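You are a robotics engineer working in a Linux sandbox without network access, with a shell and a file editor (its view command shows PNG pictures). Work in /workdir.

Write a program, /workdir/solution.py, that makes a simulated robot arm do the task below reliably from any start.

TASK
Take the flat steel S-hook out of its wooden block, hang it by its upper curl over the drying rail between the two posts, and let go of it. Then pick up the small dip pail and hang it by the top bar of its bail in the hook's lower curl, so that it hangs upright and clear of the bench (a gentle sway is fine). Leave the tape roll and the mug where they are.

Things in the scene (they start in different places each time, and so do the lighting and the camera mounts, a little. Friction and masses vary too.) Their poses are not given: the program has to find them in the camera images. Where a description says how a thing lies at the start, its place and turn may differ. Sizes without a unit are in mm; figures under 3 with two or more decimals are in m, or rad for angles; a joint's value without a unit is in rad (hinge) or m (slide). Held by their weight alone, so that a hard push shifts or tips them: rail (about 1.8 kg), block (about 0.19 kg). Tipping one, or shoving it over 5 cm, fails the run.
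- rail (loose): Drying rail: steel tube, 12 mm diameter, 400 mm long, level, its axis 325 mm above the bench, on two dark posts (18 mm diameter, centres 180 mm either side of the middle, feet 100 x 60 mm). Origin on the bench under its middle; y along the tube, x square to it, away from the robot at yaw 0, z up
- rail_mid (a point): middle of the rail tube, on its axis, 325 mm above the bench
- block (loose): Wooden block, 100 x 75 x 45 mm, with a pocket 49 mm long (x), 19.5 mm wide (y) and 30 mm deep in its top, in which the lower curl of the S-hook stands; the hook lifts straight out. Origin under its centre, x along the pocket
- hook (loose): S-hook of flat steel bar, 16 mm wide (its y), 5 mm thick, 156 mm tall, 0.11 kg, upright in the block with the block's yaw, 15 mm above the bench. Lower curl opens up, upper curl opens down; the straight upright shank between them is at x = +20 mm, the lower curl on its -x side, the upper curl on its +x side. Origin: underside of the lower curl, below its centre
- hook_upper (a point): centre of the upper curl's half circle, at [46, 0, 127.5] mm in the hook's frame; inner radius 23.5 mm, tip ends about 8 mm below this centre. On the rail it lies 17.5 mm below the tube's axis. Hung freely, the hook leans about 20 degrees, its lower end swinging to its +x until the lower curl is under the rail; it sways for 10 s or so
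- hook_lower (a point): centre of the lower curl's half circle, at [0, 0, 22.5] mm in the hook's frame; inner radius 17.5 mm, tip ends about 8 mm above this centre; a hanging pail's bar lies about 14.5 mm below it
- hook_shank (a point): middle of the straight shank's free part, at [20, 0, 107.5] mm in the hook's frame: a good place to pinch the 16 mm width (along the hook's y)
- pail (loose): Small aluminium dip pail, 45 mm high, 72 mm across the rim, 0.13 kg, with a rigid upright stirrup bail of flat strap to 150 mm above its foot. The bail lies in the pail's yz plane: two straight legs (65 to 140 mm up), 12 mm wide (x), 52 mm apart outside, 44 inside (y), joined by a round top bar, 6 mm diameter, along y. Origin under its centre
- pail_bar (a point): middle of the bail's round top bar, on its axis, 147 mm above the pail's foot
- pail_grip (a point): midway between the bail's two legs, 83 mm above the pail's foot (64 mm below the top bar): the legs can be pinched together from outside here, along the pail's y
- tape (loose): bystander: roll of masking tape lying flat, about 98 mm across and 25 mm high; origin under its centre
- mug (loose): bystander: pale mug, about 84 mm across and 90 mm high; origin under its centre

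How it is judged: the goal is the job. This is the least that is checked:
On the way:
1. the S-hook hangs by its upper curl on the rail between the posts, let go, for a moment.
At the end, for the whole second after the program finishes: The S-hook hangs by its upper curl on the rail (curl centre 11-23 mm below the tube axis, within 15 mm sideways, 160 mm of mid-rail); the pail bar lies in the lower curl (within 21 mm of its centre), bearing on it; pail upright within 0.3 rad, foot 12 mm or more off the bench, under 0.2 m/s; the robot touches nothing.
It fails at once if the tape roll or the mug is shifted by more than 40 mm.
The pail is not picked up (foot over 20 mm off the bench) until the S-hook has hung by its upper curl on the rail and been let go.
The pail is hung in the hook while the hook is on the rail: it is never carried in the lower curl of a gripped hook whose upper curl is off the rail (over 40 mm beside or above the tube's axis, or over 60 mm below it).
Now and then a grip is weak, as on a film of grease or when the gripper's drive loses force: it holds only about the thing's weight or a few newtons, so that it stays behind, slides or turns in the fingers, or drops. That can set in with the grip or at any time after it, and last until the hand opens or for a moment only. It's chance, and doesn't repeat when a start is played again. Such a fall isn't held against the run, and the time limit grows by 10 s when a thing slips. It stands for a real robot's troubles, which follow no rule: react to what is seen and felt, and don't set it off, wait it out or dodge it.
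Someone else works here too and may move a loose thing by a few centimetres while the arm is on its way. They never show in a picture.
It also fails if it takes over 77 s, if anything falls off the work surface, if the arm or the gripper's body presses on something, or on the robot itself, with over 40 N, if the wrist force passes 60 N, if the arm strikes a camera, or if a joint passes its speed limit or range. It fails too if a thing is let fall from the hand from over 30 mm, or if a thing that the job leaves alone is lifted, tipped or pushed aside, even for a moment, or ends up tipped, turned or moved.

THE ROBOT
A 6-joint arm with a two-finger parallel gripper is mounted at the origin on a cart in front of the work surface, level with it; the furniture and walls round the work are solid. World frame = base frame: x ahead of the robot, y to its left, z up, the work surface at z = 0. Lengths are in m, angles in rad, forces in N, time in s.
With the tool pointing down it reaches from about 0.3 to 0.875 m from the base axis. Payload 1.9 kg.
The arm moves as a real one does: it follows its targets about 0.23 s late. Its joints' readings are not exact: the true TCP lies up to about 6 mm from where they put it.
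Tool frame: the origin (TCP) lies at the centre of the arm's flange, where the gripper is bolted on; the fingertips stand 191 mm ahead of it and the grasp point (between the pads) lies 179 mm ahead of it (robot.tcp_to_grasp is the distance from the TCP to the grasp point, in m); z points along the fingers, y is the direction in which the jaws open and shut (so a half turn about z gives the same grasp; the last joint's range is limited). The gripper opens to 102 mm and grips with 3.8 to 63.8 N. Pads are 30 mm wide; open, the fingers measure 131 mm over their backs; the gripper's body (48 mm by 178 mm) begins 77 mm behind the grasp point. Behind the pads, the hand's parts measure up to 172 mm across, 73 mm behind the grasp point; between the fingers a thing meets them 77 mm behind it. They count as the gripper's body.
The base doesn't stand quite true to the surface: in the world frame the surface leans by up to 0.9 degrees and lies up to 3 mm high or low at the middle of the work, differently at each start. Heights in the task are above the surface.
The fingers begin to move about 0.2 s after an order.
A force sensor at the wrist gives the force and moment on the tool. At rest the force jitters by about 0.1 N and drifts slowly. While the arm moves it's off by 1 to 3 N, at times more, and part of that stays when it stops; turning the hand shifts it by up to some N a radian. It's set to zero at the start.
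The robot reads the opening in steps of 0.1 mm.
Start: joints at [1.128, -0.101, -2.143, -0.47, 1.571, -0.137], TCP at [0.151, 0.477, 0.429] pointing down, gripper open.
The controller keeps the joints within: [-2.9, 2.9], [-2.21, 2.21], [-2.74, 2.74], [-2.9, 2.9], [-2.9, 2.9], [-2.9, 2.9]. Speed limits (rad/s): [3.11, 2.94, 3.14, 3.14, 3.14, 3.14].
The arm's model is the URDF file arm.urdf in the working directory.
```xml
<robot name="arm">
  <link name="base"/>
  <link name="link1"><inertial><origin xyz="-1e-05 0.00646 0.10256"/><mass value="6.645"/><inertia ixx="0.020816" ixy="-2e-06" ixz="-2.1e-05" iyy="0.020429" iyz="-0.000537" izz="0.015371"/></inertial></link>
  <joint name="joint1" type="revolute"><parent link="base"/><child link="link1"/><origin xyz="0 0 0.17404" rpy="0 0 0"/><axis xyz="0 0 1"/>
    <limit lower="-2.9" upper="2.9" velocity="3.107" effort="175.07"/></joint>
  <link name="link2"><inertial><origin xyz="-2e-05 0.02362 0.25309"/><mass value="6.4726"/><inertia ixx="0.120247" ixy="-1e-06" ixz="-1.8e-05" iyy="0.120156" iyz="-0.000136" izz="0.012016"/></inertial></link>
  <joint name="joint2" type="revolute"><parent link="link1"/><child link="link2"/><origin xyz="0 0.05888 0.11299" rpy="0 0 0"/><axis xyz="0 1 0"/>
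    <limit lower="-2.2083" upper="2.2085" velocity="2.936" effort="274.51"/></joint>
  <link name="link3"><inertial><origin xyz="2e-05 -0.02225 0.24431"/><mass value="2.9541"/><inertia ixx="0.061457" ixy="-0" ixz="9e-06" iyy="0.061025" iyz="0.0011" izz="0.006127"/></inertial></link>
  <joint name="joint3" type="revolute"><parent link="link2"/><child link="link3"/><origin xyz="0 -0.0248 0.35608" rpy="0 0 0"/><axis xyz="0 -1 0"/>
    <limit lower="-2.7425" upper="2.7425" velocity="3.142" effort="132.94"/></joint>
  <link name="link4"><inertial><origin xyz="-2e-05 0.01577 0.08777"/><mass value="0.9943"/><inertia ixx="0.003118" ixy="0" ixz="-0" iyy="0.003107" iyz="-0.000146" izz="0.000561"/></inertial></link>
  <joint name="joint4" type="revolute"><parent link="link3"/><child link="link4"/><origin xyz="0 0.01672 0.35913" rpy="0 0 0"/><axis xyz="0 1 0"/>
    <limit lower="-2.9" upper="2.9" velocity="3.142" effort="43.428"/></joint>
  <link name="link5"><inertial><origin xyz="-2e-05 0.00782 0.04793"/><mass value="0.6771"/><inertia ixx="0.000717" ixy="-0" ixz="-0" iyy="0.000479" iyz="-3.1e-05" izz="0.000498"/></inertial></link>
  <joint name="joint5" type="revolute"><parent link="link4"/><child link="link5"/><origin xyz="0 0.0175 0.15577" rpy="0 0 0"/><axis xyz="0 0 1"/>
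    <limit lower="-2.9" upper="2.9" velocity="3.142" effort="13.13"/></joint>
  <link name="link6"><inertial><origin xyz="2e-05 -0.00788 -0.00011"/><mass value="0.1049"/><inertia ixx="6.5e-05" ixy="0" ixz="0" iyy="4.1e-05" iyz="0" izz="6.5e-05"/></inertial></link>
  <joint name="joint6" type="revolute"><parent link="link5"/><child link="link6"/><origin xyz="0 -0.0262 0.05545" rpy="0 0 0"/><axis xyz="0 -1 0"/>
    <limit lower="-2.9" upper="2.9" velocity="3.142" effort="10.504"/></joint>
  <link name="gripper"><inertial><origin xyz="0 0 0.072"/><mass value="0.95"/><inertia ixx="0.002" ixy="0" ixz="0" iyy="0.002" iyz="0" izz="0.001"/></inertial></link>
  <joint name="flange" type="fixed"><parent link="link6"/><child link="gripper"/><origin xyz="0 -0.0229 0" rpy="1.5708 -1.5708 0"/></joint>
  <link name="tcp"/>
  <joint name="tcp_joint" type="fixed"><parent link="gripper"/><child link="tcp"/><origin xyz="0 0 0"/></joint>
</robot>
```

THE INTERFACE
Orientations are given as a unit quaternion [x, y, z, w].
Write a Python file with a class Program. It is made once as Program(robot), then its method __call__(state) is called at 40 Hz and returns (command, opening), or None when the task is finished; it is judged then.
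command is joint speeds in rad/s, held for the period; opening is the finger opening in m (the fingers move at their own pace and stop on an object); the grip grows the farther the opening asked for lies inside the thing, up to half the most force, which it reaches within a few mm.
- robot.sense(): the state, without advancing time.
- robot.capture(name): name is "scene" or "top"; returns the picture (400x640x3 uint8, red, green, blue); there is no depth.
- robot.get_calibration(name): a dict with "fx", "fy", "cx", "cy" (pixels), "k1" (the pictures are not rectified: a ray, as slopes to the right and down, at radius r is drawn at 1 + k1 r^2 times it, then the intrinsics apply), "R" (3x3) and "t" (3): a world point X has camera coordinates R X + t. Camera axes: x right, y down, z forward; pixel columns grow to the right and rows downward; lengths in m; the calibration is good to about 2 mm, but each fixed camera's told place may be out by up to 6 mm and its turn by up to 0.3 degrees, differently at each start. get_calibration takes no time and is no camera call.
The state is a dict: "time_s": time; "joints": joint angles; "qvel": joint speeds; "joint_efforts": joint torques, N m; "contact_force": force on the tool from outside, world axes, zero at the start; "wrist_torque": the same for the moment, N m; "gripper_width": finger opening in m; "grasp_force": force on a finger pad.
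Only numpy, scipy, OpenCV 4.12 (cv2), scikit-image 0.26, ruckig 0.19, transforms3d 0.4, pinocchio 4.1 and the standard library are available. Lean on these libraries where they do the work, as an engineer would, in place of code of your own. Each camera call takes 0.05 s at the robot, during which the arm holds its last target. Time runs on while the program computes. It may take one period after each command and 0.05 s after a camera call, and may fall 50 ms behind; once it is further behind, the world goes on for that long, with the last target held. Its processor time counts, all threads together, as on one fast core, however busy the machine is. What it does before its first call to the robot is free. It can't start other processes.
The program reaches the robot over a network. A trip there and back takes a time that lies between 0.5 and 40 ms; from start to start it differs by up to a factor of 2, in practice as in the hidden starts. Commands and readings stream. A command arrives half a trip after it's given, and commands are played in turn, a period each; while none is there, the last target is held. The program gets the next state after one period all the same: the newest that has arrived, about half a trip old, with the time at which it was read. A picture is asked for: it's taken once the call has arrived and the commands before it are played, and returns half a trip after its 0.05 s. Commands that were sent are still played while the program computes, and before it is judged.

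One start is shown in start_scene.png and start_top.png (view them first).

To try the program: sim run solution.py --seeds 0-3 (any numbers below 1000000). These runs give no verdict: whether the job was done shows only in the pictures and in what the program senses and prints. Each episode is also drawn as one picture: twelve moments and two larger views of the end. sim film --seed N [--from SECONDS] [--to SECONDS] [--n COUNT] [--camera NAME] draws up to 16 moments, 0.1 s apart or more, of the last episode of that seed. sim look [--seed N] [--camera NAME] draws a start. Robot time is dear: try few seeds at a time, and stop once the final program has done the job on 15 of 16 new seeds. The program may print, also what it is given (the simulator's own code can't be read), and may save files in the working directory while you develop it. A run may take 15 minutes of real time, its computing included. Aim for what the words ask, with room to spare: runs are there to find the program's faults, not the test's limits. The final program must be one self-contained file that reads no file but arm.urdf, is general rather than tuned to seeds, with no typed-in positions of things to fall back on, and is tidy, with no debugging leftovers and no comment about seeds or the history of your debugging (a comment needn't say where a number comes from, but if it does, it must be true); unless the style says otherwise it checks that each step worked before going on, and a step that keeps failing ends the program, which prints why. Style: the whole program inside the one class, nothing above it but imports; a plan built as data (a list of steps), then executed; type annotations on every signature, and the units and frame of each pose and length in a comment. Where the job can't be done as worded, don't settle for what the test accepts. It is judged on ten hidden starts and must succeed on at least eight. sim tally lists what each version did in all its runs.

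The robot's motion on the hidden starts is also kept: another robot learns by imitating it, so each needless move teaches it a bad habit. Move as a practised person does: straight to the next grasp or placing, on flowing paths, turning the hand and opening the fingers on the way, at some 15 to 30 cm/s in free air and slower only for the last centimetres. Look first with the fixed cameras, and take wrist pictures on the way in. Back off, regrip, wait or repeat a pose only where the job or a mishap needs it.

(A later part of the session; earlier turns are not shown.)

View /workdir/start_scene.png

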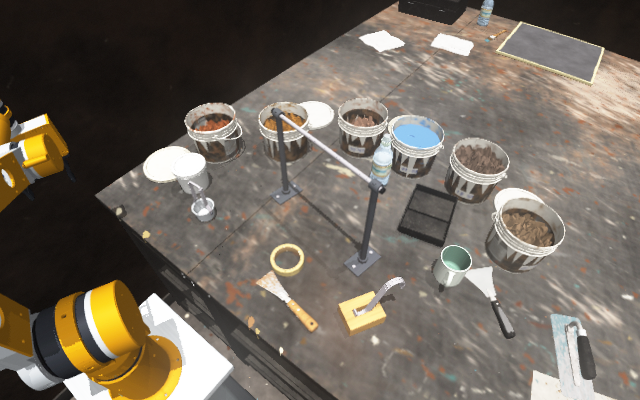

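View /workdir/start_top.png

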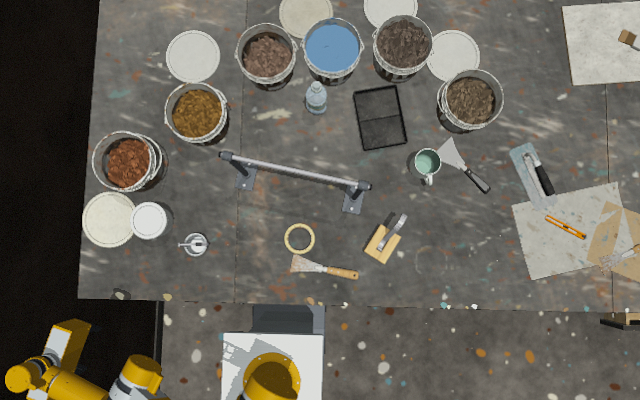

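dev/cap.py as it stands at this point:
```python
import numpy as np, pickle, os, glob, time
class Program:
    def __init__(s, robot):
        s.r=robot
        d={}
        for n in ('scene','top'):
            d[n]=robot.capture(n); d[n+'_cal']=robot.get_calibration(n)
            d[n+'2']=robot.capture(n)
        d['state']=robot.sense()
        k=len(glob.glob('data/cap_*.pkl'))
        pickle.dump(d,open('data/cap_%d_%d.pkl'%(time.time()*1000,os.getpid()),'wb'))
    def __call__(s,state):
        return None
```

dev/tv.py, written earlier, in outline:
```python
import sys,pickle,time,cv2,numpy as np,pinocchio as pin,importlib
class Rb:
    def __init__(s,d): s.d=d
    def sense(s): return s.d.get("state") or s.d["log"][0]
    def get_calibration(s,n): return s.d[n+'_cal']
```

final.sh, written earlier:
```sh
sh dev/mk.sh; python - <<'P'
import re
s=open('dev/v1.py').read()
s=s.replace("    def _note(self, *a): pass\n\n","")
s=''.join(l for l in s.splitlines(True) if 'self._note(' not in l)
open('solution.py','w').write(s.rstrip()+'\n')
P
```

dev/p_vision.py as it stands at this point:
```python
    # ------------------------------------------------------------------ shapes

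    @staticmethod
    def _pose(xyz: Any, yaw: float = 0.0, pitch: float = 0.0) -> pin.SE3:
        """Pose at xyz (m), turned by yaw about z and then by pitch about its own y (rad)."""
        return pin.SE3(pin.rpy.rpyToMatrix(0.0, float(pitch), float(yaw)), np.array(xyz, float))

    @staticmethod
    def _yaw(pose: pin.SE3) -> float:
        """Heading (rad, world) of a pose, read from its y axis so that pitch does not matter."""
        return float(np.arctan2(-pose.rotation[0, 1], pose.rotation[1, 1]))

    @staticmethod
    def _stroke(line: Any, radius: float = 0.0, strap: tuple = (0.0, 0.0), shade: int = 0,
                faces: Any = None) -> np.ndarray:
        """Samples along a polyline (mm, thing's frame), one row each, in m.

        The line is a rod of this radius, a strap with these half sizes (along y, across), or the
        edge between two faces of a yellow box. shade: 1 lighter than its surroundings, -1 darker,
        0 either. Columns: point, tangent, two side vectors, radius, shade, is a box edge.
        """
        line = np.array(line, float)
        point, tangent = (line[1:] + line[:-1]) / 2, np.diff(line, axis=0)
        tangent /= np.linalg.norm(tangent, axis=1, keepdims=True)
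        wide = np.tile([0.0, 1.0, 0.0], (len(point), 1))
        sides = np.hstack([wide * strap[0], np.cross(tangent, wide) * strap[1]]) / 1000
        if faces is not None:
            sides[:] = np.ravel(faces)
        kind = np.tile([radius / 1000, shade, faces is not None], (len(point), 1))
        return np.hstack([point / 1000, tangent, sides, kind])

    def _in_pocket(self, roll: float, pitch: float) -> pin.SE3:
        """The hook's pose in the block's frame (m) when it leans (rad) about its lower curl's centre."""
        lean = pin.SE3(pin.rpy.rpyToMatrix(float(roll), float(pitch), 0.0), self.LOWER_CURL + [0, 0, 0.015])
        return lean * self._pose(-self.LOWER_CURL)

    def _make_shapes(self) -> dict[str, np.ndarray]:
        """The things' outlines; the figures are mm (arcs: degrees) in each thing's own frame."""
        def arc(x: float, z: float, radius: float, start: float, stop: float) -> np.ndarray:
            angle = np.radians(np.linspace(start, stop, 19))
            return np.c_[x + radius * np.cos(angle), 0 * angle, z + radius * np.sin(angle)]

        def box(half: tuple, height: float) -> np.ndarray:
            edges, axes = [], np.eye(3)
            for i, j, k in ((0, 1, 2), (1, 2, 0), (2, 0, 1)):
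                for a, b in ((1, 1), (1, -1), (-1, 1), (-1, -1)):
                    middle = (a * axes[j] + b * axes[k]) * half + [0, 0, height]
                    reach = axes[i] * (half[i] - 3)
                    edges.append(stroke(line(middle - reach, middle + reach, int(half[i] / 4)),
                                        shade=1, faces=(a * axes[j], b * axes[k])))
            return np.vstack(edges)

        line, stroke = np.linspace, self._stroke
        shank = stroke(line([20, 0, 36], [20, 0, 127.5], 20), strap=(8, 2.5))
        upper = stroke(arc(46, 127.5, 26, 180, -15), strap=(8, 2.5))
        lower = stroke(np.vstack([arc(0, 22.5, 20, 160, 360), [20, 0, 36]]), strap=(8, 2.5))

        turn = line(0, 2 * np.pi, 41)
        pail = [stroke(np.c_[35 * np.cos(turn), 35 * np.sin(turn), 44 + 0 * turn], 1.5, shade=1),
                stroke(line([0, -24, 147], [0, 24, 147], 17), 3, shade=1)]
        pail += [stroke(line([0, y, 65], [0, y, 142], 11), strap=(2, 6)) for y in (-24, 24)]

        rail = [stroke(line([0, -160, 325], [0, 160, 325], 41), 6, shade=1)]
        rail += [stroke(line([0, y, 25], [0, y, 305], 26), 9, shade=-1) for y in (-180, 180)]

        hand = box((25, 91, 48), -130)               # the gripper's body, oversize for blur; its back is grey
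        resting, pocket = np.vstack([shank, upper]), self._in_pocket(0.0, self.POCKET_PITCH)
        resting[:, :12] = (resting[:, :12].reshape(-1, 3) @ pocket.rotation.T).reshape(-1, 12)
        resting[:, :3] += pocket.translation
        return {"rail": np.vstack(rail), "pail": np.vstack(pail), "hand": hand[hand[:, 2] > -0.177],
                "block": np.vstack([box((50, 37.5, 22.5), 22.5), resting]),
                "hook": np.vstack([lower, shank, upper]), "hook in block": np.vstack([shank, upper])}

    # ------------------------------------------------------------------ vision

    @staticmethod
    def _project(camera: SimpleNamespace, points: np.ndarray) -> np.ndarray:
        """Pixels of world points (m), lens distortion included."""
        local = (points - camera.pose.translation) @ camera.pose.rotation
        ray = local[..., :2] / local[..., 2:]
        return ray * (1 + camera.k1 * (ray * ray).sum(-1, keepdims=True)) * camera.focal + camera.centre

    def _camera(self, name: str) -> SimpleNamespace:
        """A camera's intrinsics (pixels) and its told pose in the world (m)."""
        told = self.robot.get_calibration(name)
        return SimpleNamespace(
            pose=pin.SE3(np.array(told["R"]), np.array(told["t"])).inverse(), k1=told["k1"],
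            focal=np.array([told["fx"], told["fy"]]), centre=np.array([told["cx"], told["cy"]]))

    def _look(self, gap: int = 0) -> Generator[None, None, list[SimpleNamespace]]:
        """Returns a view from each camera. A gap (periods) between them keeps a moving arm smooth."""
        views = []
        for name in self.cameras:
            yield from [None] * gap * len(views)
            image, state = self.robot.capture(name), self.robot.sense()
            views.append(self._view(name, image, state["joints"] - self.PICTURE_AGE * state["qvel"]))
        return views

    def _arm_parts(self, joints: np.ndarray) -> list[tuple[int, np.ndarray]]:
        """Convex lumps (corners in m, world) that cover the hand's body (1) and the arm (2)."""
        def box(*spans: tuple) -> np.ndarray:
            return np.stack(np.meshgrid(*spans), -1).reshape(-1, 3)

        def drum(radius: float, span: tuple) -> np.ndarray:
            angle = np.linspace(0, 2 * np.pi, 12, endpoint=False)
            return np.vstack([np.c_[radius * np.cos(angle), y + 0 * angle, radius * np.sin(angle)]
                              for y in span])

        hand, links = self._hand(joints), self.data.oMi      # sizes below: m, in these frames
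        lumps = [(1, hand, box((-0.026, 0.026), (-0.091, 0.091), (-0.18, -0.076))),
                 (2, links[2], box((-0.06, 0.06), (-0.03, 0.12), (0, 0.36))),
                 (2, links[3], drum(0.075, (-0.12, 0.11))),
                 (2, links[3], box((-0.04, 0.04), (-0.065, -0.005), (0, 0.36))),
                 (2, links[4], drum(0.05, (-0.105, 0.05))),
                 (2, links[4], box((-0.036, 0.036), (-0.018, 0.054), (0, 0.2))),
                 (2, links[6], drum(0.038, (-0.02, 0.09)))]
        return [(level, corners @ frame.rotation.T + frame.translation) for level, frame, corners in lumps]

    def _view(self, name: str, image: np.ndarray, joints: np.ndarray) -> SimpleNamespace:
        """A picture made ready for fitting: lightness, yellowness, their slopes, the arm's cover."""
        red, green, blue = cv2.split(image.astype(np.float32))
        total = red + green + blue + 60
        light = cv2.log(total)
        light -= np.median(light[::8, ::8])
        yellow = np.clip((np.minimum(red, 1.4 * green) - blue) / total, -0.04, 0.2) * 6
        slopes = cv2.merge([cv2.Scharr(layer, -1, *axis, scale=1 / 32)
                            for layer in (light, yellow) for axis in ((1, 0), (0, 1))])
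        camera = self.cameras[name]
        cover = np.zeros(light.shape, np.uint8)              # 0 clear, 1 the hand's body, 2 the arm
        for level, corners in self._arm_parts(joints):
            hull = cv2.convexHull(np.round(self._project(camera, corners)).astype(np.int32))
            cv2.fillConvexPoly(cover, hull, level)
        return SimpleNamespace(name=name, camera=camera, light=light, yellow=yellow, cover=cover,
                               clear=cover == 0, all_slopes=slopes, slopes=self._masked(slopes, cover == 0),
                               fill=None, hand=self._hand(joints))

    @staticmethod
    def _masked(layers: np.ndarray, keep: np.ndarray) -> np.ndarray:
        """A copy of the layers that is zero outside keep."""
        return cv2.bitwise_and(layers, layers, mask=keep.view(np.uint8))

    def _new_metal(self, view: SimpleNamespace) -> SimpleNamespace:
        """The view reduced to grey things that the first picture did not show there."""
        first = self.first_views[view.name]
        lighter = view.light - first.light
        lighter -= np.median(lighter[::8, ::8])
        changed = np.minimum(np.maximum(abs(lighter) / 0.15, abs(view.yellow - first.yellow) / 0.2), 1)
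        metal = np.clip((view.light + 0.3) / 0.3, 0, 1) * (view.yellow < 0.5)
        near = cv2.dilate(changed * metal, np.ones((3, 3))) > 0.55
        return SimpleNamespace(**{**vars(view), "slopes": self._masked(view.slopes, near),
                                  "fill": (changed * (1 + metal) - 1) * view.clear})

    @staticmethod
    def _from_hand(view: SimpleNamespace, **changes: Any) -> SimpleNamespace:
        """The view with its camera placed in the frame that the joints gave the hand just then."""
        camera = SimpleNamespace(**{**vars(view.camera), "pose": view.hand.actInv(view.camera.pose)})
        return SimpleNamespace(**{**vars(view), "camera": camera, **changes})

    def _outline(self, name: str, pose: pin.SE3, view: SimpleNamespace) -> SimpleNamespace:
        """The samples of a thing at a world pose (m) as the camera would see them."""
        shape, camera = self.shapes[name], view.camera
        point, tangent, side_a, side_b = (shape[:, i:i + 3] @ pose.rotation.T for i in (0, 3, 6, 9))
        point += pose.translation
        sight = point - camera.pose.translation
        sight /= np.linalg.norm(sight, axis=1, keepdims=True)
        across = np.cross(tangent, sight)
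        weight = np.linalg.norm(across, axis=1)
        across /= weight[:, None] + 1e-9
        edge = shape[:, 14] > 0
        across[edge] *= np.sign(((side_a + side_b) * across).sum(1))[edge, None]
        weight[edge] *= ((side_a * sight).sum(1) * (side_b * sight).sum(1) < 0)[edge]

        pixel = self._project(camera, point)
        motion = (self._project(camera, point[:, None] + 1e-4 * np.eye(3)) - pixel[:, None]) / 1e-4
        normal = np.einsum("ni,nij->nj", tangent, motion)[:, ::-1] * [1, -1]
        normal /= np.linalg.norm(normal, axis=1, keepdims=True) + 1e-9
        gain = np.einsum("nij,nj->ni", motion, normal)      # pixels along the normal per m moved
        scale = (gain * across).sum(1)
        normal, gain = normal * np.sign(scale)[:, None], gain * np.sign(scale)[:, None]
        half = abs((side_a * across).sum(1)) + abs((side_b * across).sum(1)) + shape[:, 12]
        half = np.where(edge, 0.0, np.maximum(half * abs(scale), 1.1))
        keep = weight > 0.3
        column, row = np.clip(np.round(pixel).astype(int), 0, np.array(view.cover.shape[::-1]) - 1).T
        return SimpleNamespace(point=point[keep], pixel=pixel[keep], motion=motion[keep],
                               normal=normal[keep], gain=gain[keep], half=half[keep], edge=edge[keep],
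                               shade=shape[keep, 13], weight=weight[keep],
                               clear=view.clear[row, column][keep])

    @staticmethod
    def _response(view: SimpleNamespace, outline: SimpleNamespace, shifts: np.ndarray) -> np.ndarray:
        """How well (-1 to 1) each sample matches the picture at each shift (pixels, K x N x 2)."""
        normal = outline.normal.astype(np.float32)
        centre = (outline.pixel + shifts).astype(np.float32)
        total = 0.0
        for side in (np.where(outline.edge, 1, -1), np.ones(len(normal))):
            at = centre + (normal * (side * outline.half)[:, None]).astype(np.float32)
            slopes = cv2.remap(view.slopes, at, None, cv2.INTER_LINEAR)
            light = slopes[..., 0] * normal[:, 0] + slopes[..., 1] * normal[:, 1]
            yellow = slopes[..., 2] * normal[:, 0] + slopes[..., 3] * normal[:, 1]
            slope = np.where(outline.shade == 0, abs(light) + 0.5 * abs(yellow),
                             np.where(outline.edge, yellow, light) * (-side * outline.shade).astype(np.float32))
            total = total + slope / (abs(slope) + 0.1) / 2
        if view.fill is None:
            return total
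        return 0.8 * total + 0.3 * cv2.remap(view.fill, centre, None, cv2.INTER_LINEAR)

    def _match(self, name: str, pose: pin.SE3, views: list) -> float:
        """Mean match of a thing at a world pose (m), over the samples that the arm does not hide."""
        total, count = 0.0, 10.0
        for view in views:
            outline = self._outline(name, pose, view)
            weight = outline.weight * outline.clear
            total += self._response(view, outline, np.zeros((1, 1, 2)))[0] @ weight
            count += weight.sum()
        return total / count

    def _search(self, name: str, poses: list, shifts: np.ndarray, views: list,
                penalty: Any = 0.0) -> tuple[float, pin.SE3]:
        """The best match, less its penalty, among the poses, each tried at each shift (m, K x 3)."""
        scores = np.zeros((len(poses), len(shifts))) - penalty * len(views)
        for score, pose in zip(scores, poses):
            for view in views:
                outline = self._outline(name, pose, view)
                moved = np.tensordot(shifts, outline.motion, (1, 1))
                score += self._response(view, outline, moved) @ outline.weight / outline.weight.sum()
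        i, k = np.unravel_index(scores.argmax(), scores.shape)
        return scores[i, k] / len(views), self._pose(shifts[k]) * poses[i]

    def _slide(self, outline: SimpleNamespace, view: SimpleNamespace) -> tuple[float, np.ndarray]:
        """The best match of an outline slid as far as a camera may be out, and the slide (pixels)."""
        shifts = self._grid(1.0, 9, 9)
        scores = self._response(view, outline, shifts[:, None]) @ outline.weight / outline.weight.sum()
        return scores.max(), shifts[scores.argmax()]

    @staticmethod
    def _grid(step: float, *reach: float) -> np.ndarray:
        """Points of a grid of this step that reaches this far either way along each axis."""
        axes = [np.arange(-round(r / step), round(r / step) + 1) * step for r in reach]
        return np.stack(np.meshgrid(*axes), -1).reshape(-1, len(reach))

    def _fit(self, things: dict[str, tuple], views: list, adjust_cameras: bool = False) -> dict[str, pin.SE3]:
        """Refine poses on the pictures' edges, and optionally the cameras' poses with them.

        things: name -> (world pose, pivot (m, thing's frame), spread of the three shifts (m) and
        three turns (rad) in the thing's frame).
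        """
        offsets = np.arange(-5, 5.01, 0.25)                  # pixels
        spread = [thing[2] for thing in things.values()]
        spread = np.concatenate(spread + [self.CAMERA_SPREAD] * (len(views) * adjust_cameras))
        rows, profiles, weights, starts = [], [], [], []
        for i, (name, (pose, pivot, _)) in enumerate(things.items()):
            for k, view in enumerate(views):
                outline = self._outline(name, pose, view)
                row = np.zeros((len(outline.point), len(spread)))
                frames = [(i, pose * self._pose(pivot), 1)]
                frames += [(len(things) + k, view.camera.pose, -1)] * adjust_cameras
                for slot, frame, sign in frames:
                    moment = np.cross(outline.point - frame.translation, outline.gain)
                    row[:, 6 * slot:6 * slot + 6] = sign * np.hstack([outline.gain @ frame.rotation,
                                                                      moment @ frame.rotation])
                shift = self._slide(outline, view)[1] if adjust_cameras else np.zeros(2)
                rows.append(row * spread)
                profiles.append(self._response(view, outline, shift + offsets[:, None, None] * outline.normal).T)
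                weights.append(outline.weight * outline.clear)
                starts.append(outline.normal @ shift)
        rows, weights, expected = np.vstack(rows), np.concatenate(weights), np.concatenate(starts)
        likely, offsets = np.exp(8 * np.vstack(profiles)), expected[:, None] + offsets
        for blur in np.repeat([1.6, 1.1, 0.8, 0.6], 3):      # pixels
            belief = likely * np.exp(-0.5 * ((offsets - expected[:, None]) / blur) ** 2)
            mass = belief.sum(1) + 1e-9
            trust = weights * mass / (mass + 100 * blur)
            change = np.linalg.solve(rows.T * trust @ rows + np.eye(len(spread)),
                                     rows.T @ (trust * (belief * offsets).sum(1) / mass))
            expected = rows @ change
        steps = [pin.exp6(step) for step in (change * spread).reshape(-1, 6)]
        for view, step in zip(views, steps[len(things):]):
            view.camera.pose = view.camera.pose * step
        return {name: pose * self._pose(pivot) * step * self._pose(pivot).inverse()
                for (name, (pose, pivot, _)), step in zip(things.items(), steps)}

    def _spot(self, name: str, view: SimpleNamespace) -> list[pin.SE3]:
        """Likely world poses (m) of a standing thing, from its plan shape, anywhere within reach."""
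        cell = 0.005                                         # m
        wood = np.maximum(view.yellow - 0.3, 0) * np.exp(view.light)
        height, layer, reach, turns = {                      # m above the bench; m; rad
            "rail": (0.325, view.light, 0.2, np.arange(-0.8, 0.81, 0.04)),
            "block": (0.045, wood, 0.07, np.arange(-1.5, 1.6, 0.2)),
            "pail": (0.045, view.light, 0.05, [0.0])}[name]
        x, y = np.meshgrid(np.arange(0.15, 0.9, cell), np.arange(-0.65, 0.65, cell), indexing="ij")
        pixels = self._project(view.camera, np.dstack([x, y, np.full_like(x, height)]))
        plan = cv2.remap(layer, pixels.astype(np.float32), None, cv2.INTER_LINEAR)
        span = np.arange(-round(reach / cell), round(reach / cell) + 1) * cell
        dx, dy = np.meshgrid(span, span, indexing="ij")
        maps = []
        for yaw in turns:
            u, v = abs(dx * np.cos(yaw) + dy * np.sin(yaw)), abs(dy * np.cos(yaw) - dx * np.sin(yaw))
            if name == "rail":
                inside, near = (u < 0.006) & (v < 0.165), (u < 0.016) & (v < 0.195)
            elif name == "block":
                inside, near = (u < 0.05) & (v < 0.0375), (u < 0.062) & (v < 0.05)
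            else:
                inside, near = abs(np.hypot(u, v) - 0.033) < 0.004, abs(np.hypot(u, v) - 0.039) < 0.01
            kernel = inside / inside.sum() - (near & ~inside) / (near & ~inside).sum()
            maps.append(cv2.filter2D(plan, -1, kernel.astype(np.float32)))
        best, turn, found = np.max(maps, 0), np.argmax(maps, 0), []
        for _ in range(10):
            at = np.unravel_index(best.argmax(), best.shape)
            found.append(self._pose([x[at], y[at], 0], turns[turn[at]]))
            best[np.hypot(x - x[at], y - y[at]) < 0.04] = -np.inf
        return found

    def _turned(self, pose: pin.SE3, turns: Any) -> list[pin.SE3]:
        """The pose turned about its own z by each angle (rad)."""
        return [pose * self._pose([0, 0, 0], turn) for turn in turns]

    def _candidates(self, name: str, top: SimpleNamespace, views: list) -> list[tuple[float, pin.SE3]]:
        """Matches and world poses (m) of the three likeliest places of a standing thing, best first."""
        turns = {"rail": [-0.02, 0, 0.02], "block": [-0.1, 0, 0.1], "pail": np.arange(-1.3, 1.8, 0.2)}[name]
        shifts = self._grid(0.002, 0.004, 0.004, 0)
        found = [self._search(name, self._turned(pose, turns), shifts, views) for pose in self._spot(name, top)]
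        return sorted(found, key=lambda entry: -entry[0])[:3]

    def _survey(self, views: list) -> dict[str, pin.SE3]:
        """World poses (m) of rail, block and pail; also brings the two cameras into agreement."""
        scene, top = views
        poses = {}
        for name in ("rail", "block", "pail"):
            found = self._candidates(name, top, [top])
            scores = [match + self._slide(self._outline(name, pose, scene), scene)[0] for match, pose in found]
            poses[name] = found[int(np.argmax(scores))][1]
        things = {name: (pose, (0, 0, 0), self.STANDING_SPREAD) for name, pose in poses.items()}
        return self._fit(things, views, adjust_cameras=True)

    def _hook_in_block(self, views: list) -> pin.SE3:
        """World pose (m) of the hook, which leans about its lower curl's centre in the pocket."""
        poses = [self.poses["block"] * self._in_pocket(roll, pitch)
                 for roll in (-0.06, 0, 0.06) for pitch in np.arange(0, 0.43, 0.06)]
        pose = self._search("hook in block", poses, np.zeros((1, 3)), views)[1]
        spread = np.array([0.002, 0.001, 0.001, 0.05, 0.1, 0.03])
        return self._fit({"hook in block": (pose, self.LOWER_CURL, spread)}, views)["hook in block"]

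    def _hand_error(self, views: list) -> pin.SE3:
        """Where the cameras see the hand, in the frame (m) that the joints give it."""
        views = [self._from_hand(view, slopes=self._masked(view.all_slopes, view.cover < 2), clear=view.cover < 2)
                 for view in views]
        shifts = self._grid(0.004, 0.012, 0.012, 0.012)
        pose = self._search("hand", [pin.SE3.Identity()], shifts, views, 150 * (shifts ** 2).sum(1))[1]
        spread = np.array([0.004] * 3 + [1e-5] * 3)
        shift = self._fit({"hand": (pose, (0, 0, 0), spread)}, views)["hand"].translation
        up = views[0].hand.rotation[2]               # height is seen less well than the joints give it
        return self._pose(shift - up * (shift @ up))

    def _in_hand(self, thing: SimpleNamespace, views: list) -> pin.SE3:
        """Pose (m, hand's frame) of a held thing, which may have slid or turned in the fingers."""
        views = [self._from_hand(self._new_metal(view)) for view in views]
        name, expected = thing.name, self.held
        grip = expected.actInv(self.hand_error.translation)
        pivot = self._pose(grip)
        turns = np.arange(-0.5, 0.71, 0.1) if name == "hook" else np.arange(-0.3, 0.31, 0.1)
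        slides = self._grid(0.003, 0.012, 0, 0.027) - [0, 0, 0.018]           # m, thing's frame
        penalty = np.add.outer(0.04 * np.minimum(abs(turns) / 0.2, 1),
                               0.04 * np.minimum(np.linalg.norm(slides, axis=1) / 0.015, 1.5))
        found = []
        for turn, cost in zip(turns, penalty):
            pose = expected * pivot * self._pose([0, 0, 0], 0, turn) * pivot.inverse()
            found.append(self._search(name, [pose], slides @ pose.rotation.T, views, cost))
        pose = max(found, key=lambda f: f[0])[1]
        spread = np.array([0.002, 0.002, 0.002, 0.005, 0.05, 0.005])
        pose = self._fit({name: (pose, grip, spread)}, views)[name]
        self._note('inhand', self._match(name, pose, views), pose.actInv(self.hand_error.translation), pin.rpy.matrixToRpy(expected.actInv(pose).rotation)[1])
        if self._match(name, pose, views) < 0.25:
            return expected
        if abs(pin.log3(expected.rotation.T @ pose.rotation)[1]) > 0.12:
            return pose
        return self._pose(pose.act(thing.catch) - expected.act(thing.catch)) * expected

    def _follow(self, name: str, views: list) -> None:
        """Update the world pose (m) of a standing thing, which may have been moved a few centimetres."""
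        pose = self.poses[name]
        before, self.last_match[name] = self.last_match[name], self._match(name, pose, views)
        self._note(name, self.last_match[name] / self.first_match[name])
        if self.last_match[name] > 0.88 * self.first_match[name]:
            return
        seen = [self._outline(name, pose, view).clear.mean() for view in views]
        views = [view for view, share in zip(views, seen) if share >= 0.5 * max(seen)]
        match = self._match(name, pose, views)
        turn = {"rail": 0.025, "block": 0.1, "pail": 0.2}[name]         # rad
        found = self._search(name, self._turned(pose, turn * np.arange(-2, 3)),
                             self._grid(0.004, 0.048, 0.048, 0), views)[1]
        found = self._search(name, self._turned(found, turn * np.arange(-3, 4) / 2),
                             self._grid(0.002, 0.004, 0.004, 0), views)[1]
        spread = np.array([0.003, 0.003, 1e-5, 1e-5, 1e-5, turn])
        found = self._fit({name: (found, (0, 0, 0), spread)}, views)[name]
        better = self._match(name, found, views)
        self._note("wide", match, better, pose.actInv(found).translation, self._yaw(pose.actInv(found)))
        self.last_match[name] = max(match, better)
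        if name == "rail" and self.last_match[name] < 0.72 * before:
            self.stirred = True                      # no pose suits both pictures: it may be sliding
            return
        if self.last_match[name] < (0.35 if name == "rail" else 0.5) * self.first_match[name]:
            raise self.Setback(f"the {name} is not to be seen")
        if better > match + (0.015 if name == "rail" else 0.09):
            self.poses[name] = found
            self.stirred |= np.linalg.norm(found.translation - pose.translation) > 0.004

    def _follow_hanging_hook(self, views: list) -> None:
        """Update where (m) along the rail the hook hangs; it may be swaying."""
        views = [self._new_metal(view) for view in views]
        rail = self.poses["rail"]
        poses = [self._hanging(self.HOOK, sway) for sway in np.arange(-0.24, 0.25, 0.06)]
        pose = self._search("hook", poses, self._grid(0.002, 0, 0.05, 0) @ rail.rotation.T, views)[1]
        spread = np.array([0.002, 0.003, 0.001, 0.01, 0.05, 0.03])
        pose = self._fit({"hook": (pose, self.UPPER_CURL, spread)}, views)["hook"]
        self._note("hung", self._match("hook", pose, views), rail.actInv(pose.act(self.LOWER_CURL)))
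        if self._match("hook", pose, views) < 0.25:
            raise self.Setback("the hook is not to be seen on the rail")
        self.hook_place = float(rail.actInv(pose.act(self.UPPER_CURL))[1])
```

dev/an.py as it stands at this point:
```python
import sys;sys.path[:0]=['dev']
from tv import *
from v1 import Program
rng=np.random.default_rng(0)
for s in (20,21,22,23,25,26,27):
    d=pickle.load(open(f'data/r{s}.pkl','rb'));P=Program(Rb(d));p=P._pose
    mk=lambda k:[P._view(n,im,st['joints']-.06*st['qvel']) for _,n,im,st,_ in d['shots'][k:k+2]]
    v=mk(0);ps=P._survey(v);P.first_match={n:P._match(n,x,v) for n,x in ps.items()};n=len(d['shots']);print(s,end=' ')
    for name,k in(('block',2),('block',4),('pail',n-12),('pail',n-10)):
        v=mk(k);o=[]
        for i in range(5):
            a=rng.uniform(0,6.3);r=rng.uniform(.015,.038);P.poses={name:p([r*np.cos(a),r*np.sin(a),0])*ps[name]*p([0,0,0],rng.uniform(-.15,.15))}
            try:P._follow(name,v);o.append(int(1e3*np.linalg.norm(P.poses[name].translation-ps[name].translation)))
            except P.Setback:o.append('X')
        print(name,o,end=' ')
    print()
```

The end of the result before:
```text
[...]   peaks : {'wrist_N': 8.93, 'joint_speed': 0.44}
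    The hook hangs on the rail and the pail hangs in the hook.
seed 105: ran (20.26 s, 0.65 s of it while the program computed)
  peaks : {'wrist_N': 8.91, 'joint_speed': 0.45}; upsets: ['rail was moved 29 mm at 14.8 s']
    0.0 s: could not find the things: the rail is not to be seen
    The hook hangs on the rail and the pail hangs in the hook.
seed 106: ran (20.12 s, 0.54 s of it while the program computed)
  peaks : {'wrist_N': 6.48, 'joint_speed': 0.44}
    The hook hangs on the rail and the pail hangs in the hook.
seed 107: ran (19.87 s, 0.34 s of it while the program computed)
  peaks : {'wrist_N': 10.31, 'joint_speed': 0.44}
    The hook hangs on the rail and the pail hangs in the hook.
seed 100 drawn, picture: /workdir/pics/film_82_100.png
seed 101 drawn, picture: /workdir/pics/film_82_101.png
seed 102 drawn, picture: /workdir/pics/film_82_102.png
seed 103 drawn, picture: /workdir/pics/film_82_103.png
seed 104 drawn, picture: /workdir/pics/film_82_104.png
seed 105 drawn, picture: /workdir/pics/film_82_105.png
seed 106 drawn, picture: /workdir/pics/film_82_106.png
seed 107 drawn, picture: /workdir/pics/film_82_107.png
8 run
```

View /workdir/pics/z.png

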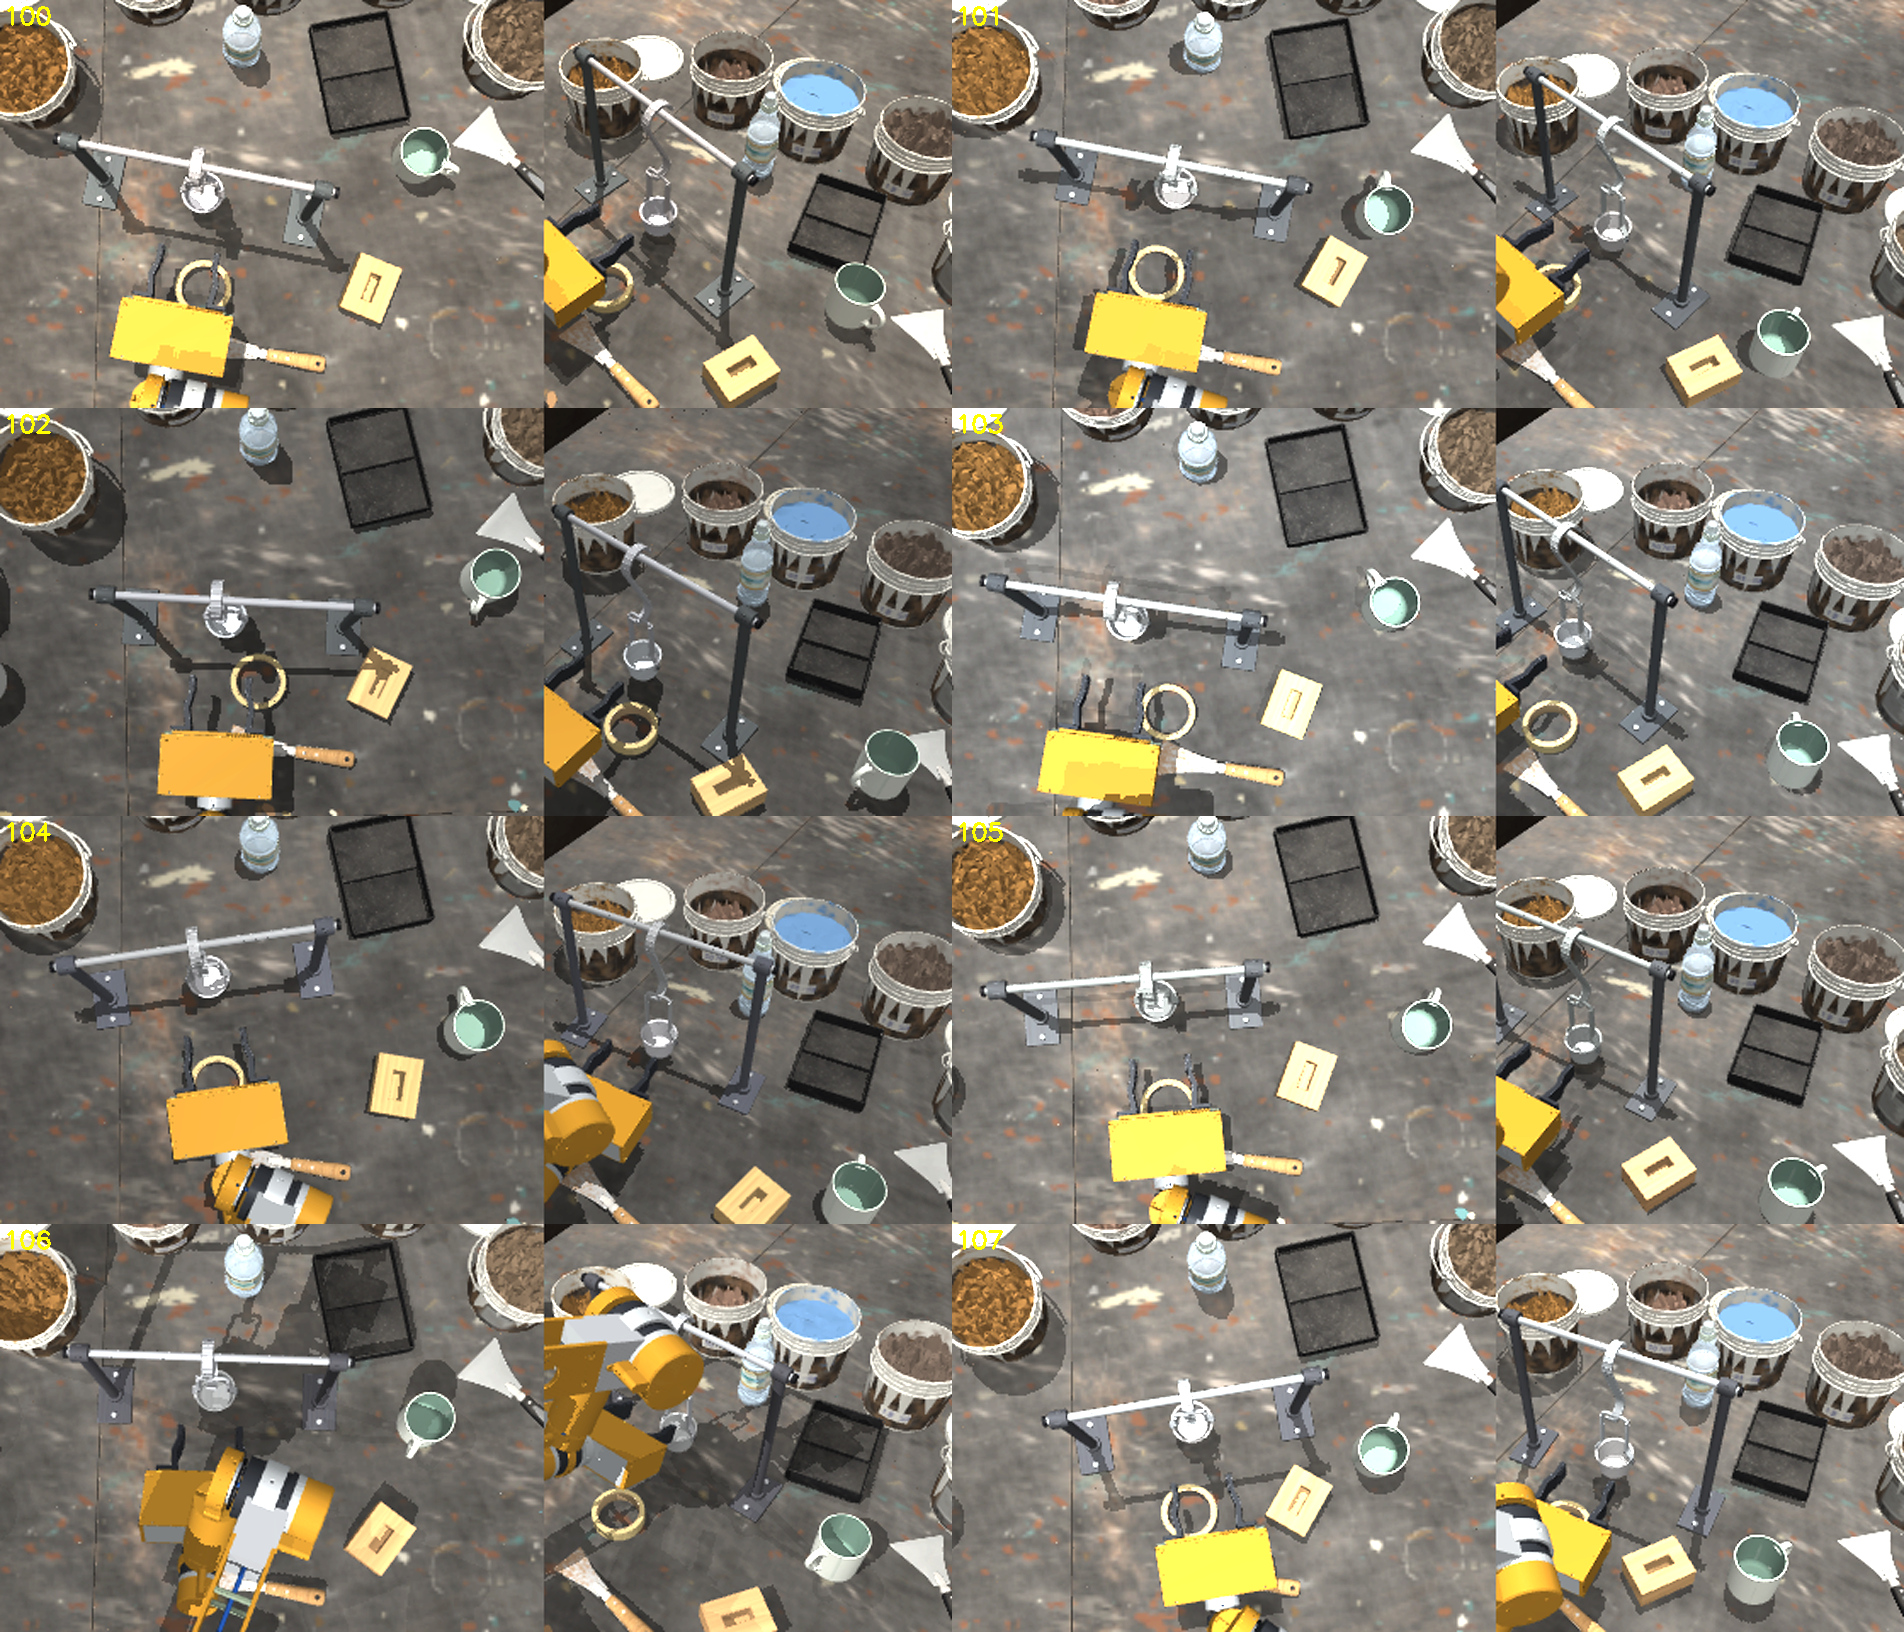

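```bash
cd /workdir; sim run dev/cap.py --seeds 105 >/dev/null; mv data/cap_*.pkl data/s105.pkl; cat > dev/an.py <<'E'
import sys;sys.path[:0]=['dev']
from tv import *
from v1 import Program
for s in [105]+list(range(24)):
  d=pickle.load(open(f'data/s{s}.pkl','rb'));print(s,end=' ')
  for suf in('','2'):
    P=Program(Rb(d));P.cameras={n:P._camera(n) for n in('scene','top')}
    V=[P._view(n,d[n+suf],d['state']['joints']) for n in('scene','top')];ps=P._survey(V)
    for n in ps:
        sp=P._spot(n,V[1]);ds=[np.linalg.norm(x.translation-ps[n].translation) for x in sp];print(n,np.argmin(ds),'%.0fmm %.2f'%(1e3*min(ds),P._match(n,ps[n],V)),end=' | ')
    if s==105:print(ps['rail'].translation,[(x.translation[:2],round(P._yaw(x),2)) for x in P._spot('rail',V[1])])
  print()
E
python dev/an.py
```

```text
105 rail 4 14mm 0.19 | block 0 5mm 0.65 | pail 1 3mm 0.46 | [ 0.201  0.032 -0.004] [(array([0.295, 0.33 ]), 0.0), (array([0.295, 0.37 ]), 0.0), (array([0.295, 0.41 ]), 0.0), (array([ 0.205, -0.025]), 0.0), (array([0.205, 0.02 ]), 0.0), (array([0.715, 0.33 ]), -0.04), (array([0.295, 0.45 ]), 0.0), (array([ 0.205, -0.065]), 0.0), (array([0.295, 0.29 ]), 0.0), (array([0.53 , 0.405]), 0.76)]
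rail 5 12mm 0.62 | block 0 3mm 0.66 | pail 1 3mm 0.47 | [ 0.633 -0.019  0.002] [(array([0.3 , 0.33]), 0.0), (array([ 0.205, -0.025]), 0.0), (array([0.205, 0.015]), 0.0), (array([0.3 , 0.37]), 0.0), (array([0.715, 0.33 ]), -0.04), (array([ 0.635, -0.03 ]), 0.04), (array([0.3 , 0.41]), 0.0), (array([0.53 , 0.405]), 0.76), (array([ 0.205, -0.065]), 0.0), (array([0.56 , 0.375]), 0.76)]

0 rail 0 1mm 0.50 | block 0 3mm 0.66 | pail 0 2mm 0.46 | rail 0 1mm 0.50 | block 0 3mm 0.66 | pail 0 2mm 0.46 | 
1 rail 3 11mm 0.53 | block 0 2mm 0.66 | pail 0 2mm 0.43 | rail 3 11mm 0.53 | block 0 2mm 0.66 | pail 0 2mm 0.43 | 
2 rail 0 14mm 0.64 | block 0 5mm 0.67 | pail 0 1mm 0.55 | rail 0 14mm 0.64 | block 0 5mm 0.67 | pail 0 1mm 0.55 | 
3 rail 0 5mm 0.52 | block 0 4mm 0.65 | pail 0 2mm 0.46 | rail 0 5mm 0.52 | block 0 4mm 0.65 | pail 0 2mm 0.46 | 
4 rail 1 13mm 0.59 | block 0 5mm 0.66 | pail 0 1mm 0.48 | rail 1 13mm 0.59 | block 0 5mm 0.66 | pail 0 1mm 0.48 | 
5 rail 0 4mm 0.67 | block 0 2mm 0.67 | pail 2 3mm 0.48 | rail 0 4mm 0.67 | block 0 2mm 0.67 | pail 2 3mm 0.48 | 
6 rail 2 3mm 0.61 | block 0 3mm 0.64 | pail 1 2mm 0.48 | rail 2 3mm 0.61 | block 0 3mm 0.64 | pail 0 2mm 0.48 | 
7 rail 0 2mm 0.64 | block 0 2mm 0.67 | pail 0 1mm 0.48 | rail 0 2mm 0.64 | block 0 2mm 0.67 | pail 0 1mm 0.48 | 
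8 rail 4 13mm 0.62 | block 0 4mm 0.62 | pail 0 1mm 0.47 | rail 4 13mm 0.62 | block 0 4mm 0.62 | pail 0 1mm 0.47 | 
9 rail 0 6mm 0.65 | block 0 3mm 0.68 | pail 1 3mm 0.45 | rail 0 6mm 0.65 | block 0 3mm 0.68 | pail 1 3mm 0.45 | 
10 rail 0 7mm 0.51 | block 0 2mm 0.67 | pail 0 3mm 0.40 | rail 0 7mm 0.51 | block 0 2mm 0.67 | pail 0 3mm 0.40 | 
11 rail 0 1mm 0.58 | block 0 1mm 0.68 | pail 0 3mm 0.50 | rail 0 1mm 0.58 | block 0 1mm 0.68 | pail 0 3mm 0.50 | 
12 rail 0 3mm 0.65 | block 0 4mm 0.68 | pail 2 4mm 0.41 | rail 0 3mm 0.65 | block 0 4mm 0.68 | pail 2 4mm 0.41 | 
13 rail 0 1mm 0.56 | block 0 2mm 0.69 | pail 0 1mm 0.46 | rail 0 1mm 0.56 | block 0 2mm 0.69 | pail 0 1mm 0.46 | 
14 rail 0 4mm 0.56 | block 0 3mm 0.68 | pail 1 3mm 0.40 | rail 0 4mm 0.56 | block 0 3mm 0.68 | pail 0 3mm 0.40 | 
15 rail 0 20mm 0.56 | block 0 2mm 0.66 | pail 0 2mm 0.48 | rail 0 20mm 0.56 | block 0 2mm 0.66 | pail 0 2mm 0.48 | 
16 rail 0 8mm 0.61 | block 0 2mm 0.67 | pail 0 2mm 0.46 | rail 0 8mm 0.61 | block 0 2mm 0.67 | pail 0 2mm 0.46 | 
17 rail 0 3mm 0.51 | block 0 4mm 0.67 | pail 0 2mm 0.48 | rail 0 3mm 0.51 | block 0 4mm 0.67 | pail 0 2mm 0.48 | 
18 rail 0 7mm 0.64 | block 0 5mm 0.68 | pail 0 3mm 0.46 | rail 0 7mm 0.64 | block 0 5mm 0.68 | pail 0 3mm 0.46 | 
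19 rail 0 9mm 0.62 | block 0 1mm 0.69 | pail 0 3mm 0.44 | rail 0 9mm 0.62 | block 0 1mm 0.69 | pail 0 3mm 0.44 | 
20 rail 0 10mm 0.50 | block 0 2mm 0.67 | pail 0 3mm 0.41 | rail 0 10mm 0.50 | block 0 2mm 0.67 | pail 0 3mm 0.41 | 
21 rail 0 9mm 0.61 | block 0 1mm 0.67 | pail 0 1mm 0.49 | rail 0 9mm 0.61 | block 0 1mm 0.67 | pail 0 1mm 0.49 | 
22 rail 1 19mm 0.56 | block 0 3mm 0.64 | pail 0 3mm 0.47 | rail 1 19mm 0.56 | block 0 2mm 0.64 | pail 0 3mm 0.47 | 
23 rail 0 6mm 0.58 | block 0 2mm 0.68 | pail 0 4mm 0.53 | rail 0 6mm 0.58 | block 0 4mm 0.68 | pail 0 4mm 0.53 |
```

```bash
cd /workdir; python - <<'E'
s=open('dev/p_vision.py').read()
s=s.replace('''            u, v = abs(dx * np.cos(yaw) + dy * np.sin(yaw)), abs(dy * np.cos(yaw) - dx * np.sin(yaw))
''','''            ahead = dx * np.cos(yaw) + dy * np.sin(yaw)
            u, v = abs(ahead), abs(dy * np.cos(yaw) - dx * np.sin(yaw))
''')
s=s.replace('''            kernel = inside / inside.sum() - (near & ~inside) / (near & ~inside).sum()
            maps.append(cv2.filter2D(plan, -1, kernel.astype(np.float32)))
''','''            sides = [near & ~inside & half for half in (ahead > 0, ahead < 0)]       # it must outshine both
            kernels = [(inside / inside.sum() - side / side.sum()).astype(np.float32) for side in sides]
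            maps.append(np.minimum(*[cv2.filter2D(plan, -1, kernel) for kernel in kernels]))
''')
s=s.replace('''        shifts = self._grid(0.002, 0.004, 0.004, 0)
        found = [self._search(name, self._turned(pose, turns), shifts, views) for pose in self._spot(name, top)]
''','''        shifts = self._grid(0.002, 0.004, 0.024 if name == "rail" else 0.004, 0)     # m, thing's frame
        found = [self._search(name, self._turned(pose, turns), shifts @ pose.rotation.T, views)
                 for pose in self._spot(name, top)]
''')
open('dev/p_vision.py','w').write(s)
E
sh dev/final.sh; python dev/an.py | cut -c1-140; python - <<'E'
import sys;sys.path[:0]=['/workdir/dev']
import os;os.chdir('/workdir')
from tv import *
from v1 import Program
for s in range(20,28):
  d=pickle.load(open(f'data/r{s}.pkl','rb'));P=Program(Rb(d));P.cameras={n:P._camera(n) for n in('scene','top')};t=time.process_time()
  V=[P._view(n,im,st['joints']) for _,n,im,st,_ in d['shots'][:2]];ps=P._survey(V);print(s,'%.2f s'%(time.process_time()-t),[round(P._match(n,x,V),2) for n,x in ps.items()])
E
```

```text
105 rail 3 5mm 0.62 | block 0 5mm 0.66 | pail 0 3mm 0.47 | [ 0.633 -0.021  0.003] [(array([0.72 , 0.325]), -0.08), (array([0.565, 0.37 ]), 0
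rail 3 5mm 0.62 | block 0 5mm 0.66 | pail 0 3mm 0.47 | [ 0.633 -0.021  0.003] [(array([0.72 , 0.325]), -0.08), (array([0.565, 0.37 ]), 0.76)

0 rail 0 6mm 0.50 | block 0 2mm 0.66 | pail 0 1mm 0.46 | rail 0 6mm 0.50 | block 0 2mm 0.66 | pail 0 1mm 0.46 | 
1 rail 0 19mm 0.53 | block 0 2mm 0.66 | pail 0 2mm 0.43 | rail 0 19mm 0.53 | block 0 2mm 0.66 | pail 0 2mm 0.43 | 
2 rail 0 9mm 0.64 | block 0 2mm 0.67 | pail 0 3mm 0.55 | rail 0 9mm 0.64 | block 0 2mm 0.67 | pail 0 3mm 0.55 | 
3 rail 0 2mm 0.52 | block 0 3mm 0.65 | pail 0 4mm 0.46 | rail 0 2mm 0.52 | block 0 3mm 0.65 | pail 0 4mm 0.46 | 
4 rail 0 17mm 0.58 | block 0 2mm 0.66 | pail 0 2mm 0.48 | rail 0 19mm 0.59 | block 0 5mm 0.66 | pail 0 2mm 0.48 | 
5 rail 0 10mm 0.67 | block 0 3mm 0.67 | pail 1 2mm 0.48 | rail 0 10mm 0.67 | block 0 3mm 0.67 | pail 1 2mm 0.48 | 
6 rail 0 1mm 0.60 | block 0 3mm 0.64 | pail 1 3mm 0.48 | rail 0 2mm 0.61 | block 0 4mm 0.64 | pail 1 2mm 0.48 | 
7 rail 0 4mm 0.64 | block 0 4mm 0.67 | pail 0 1mm 0.48 | rail 0 4mm 0.64 | block 0 4mm 0.67 | pail 0 1mm 0.48 | 
8 rail 0 4mm 0.62 | block 0 3mm 0.62 | pail 0 1mm 0.47 | rail 0 4mm 0.62 | block 0 3mm 0.62 | pail 0 1mm 0.47 | 
9 rail 0 5mm 0.65 | block 0 3mm 0.68 | pail 1 3mm 0.45 | rail 0 5mm 0.65 | block 0 3mm 0.68 | pail 1 3mm 0.45 | 
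10 rail 0 9mm 0.51 | block 0 2mm 0.67 | pail 1 2mm 0.41 | rail 0 9mm 0.51 | block 0 2mm 0.67 | pail 1 2mm 0.41 | 
11 rail 0 2mm 0.58 | block 0 1mm 0.68 | pail 0 3mm 0.50 | rail 0 2mm 0.58 | block 0 1mm 0.68 | pail 0 2mm 0.50 | 
12 rail 0 2mm 0.65 | block 0 6mm 0.68 | pail 0 2mm 0.40 | rail 0 2mm 0.65 | block 0 6mm 0.68 | pail 0 2mm 0.41 | 
13 rail 0 2mm 0.56 | block 0 5mm 0.69 | pail 0 2mm 0.46 | rail 0 2mm 0.56 | block 0 5mm 0.69 | pail 0 2mm 0.46 | 
14 rail 0 3mm 0.56 | block 0 2mm 0.68 | pail 2 5mm 0.40 | rail 0 3mm 0.56 | block 0 2mm 0.68 | pail 2 5mm 0.40 | 
15 rail 0 13mm 0.56 | block 0 3mm 0.66 | pail 0 4mm 0.48 | rail 0 13mm 0.56 | block 0 3mm 0.66 | pail 0 4mm 0.48 | 
16 rail 0 3mm 0.61 | block 0 2mm 0.67 | pail 0 2mm 0.46 | rail 0 4mm 0.61 | block 0 2mm 0.67 | pail 0 2mm 0.46 | 
17 rail 0 3mm 0.50 | block 0 4mm 0.67 | pail 0 2mm 0.48 | rail 0 4mm 0.50 | block 0 4mm 0.67 | pail 0 2mm 0.48 | 
18 rail 0 4mm 0.64 | block 0 3mm 0.68 | pail 0 4mm 0.46 | rail 0 4mm 0.64 | block 0 3mm 0.68 | pail 0 2mm 0.46 | 
19 rail 0 11mm 0.62 | block 0 5mm 0.69 | pail 0 2mm 0.44 | rail 0 14mm 0.62 | block 0 5mm 0.69 | pail 0 2mm 0.44 | 
20 rail 1 2mm 0.51 | block 0 2mm 0.67 | pail 0 3mm 0.41 | rail 1 2mm 0.50 | block 0 2mm 0.67 | pail 0 3mm 0.41 | 
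21 rail 0 7mm 0.61 | block 0 3mm 0.67 | pail 0 2mm 0.48 | rail 0 7mm 0.61 | block 0 3mm 0.67 | pail 0 2mm 0.48 | 
22 rail 0 13mm 0.56 | block 0 3mm 0.64 | pail 0 4mm 0.47 | rail 0 18mm 0.56 | block 0 3mm 0.64 | pail 0 4mm 0.47 | 
23 rail 0 10mm 0.58 | block 0 3mm 0.68 | pail 0 3mm 0.53 | rail 0 10mm 0.58 | block 0 3mm 0.68 | pail 0 3mm 0.53 | 
20 0.49 s [np.float64(0.5), np.float64(0.67), np.float64(0.41)]
21 0.47 s [np.float64(0.61), np.float64(0.67), np.float64(0.48)]
22 0.48 s [np.float64(0.56), np.float64(0.64), np.float64(0.47)]
23 0.45 s [np.float64(0.58), np.float64(0.68), np.float64(0.53)]
24 0.49 s [np.float64(0.67), np.float64(0.64), np.float64(0.5)]
25 0.50 s [np.float64(0.59), np.float64(0.64), np.float64(0.5)]
26 0.48 s [np.float64(0.57), np.float64(0.68), np.float64(0.41)]
27 0.48 s [np.float64(0.62), np.float64(0.7), np.float64(0.48)]
```

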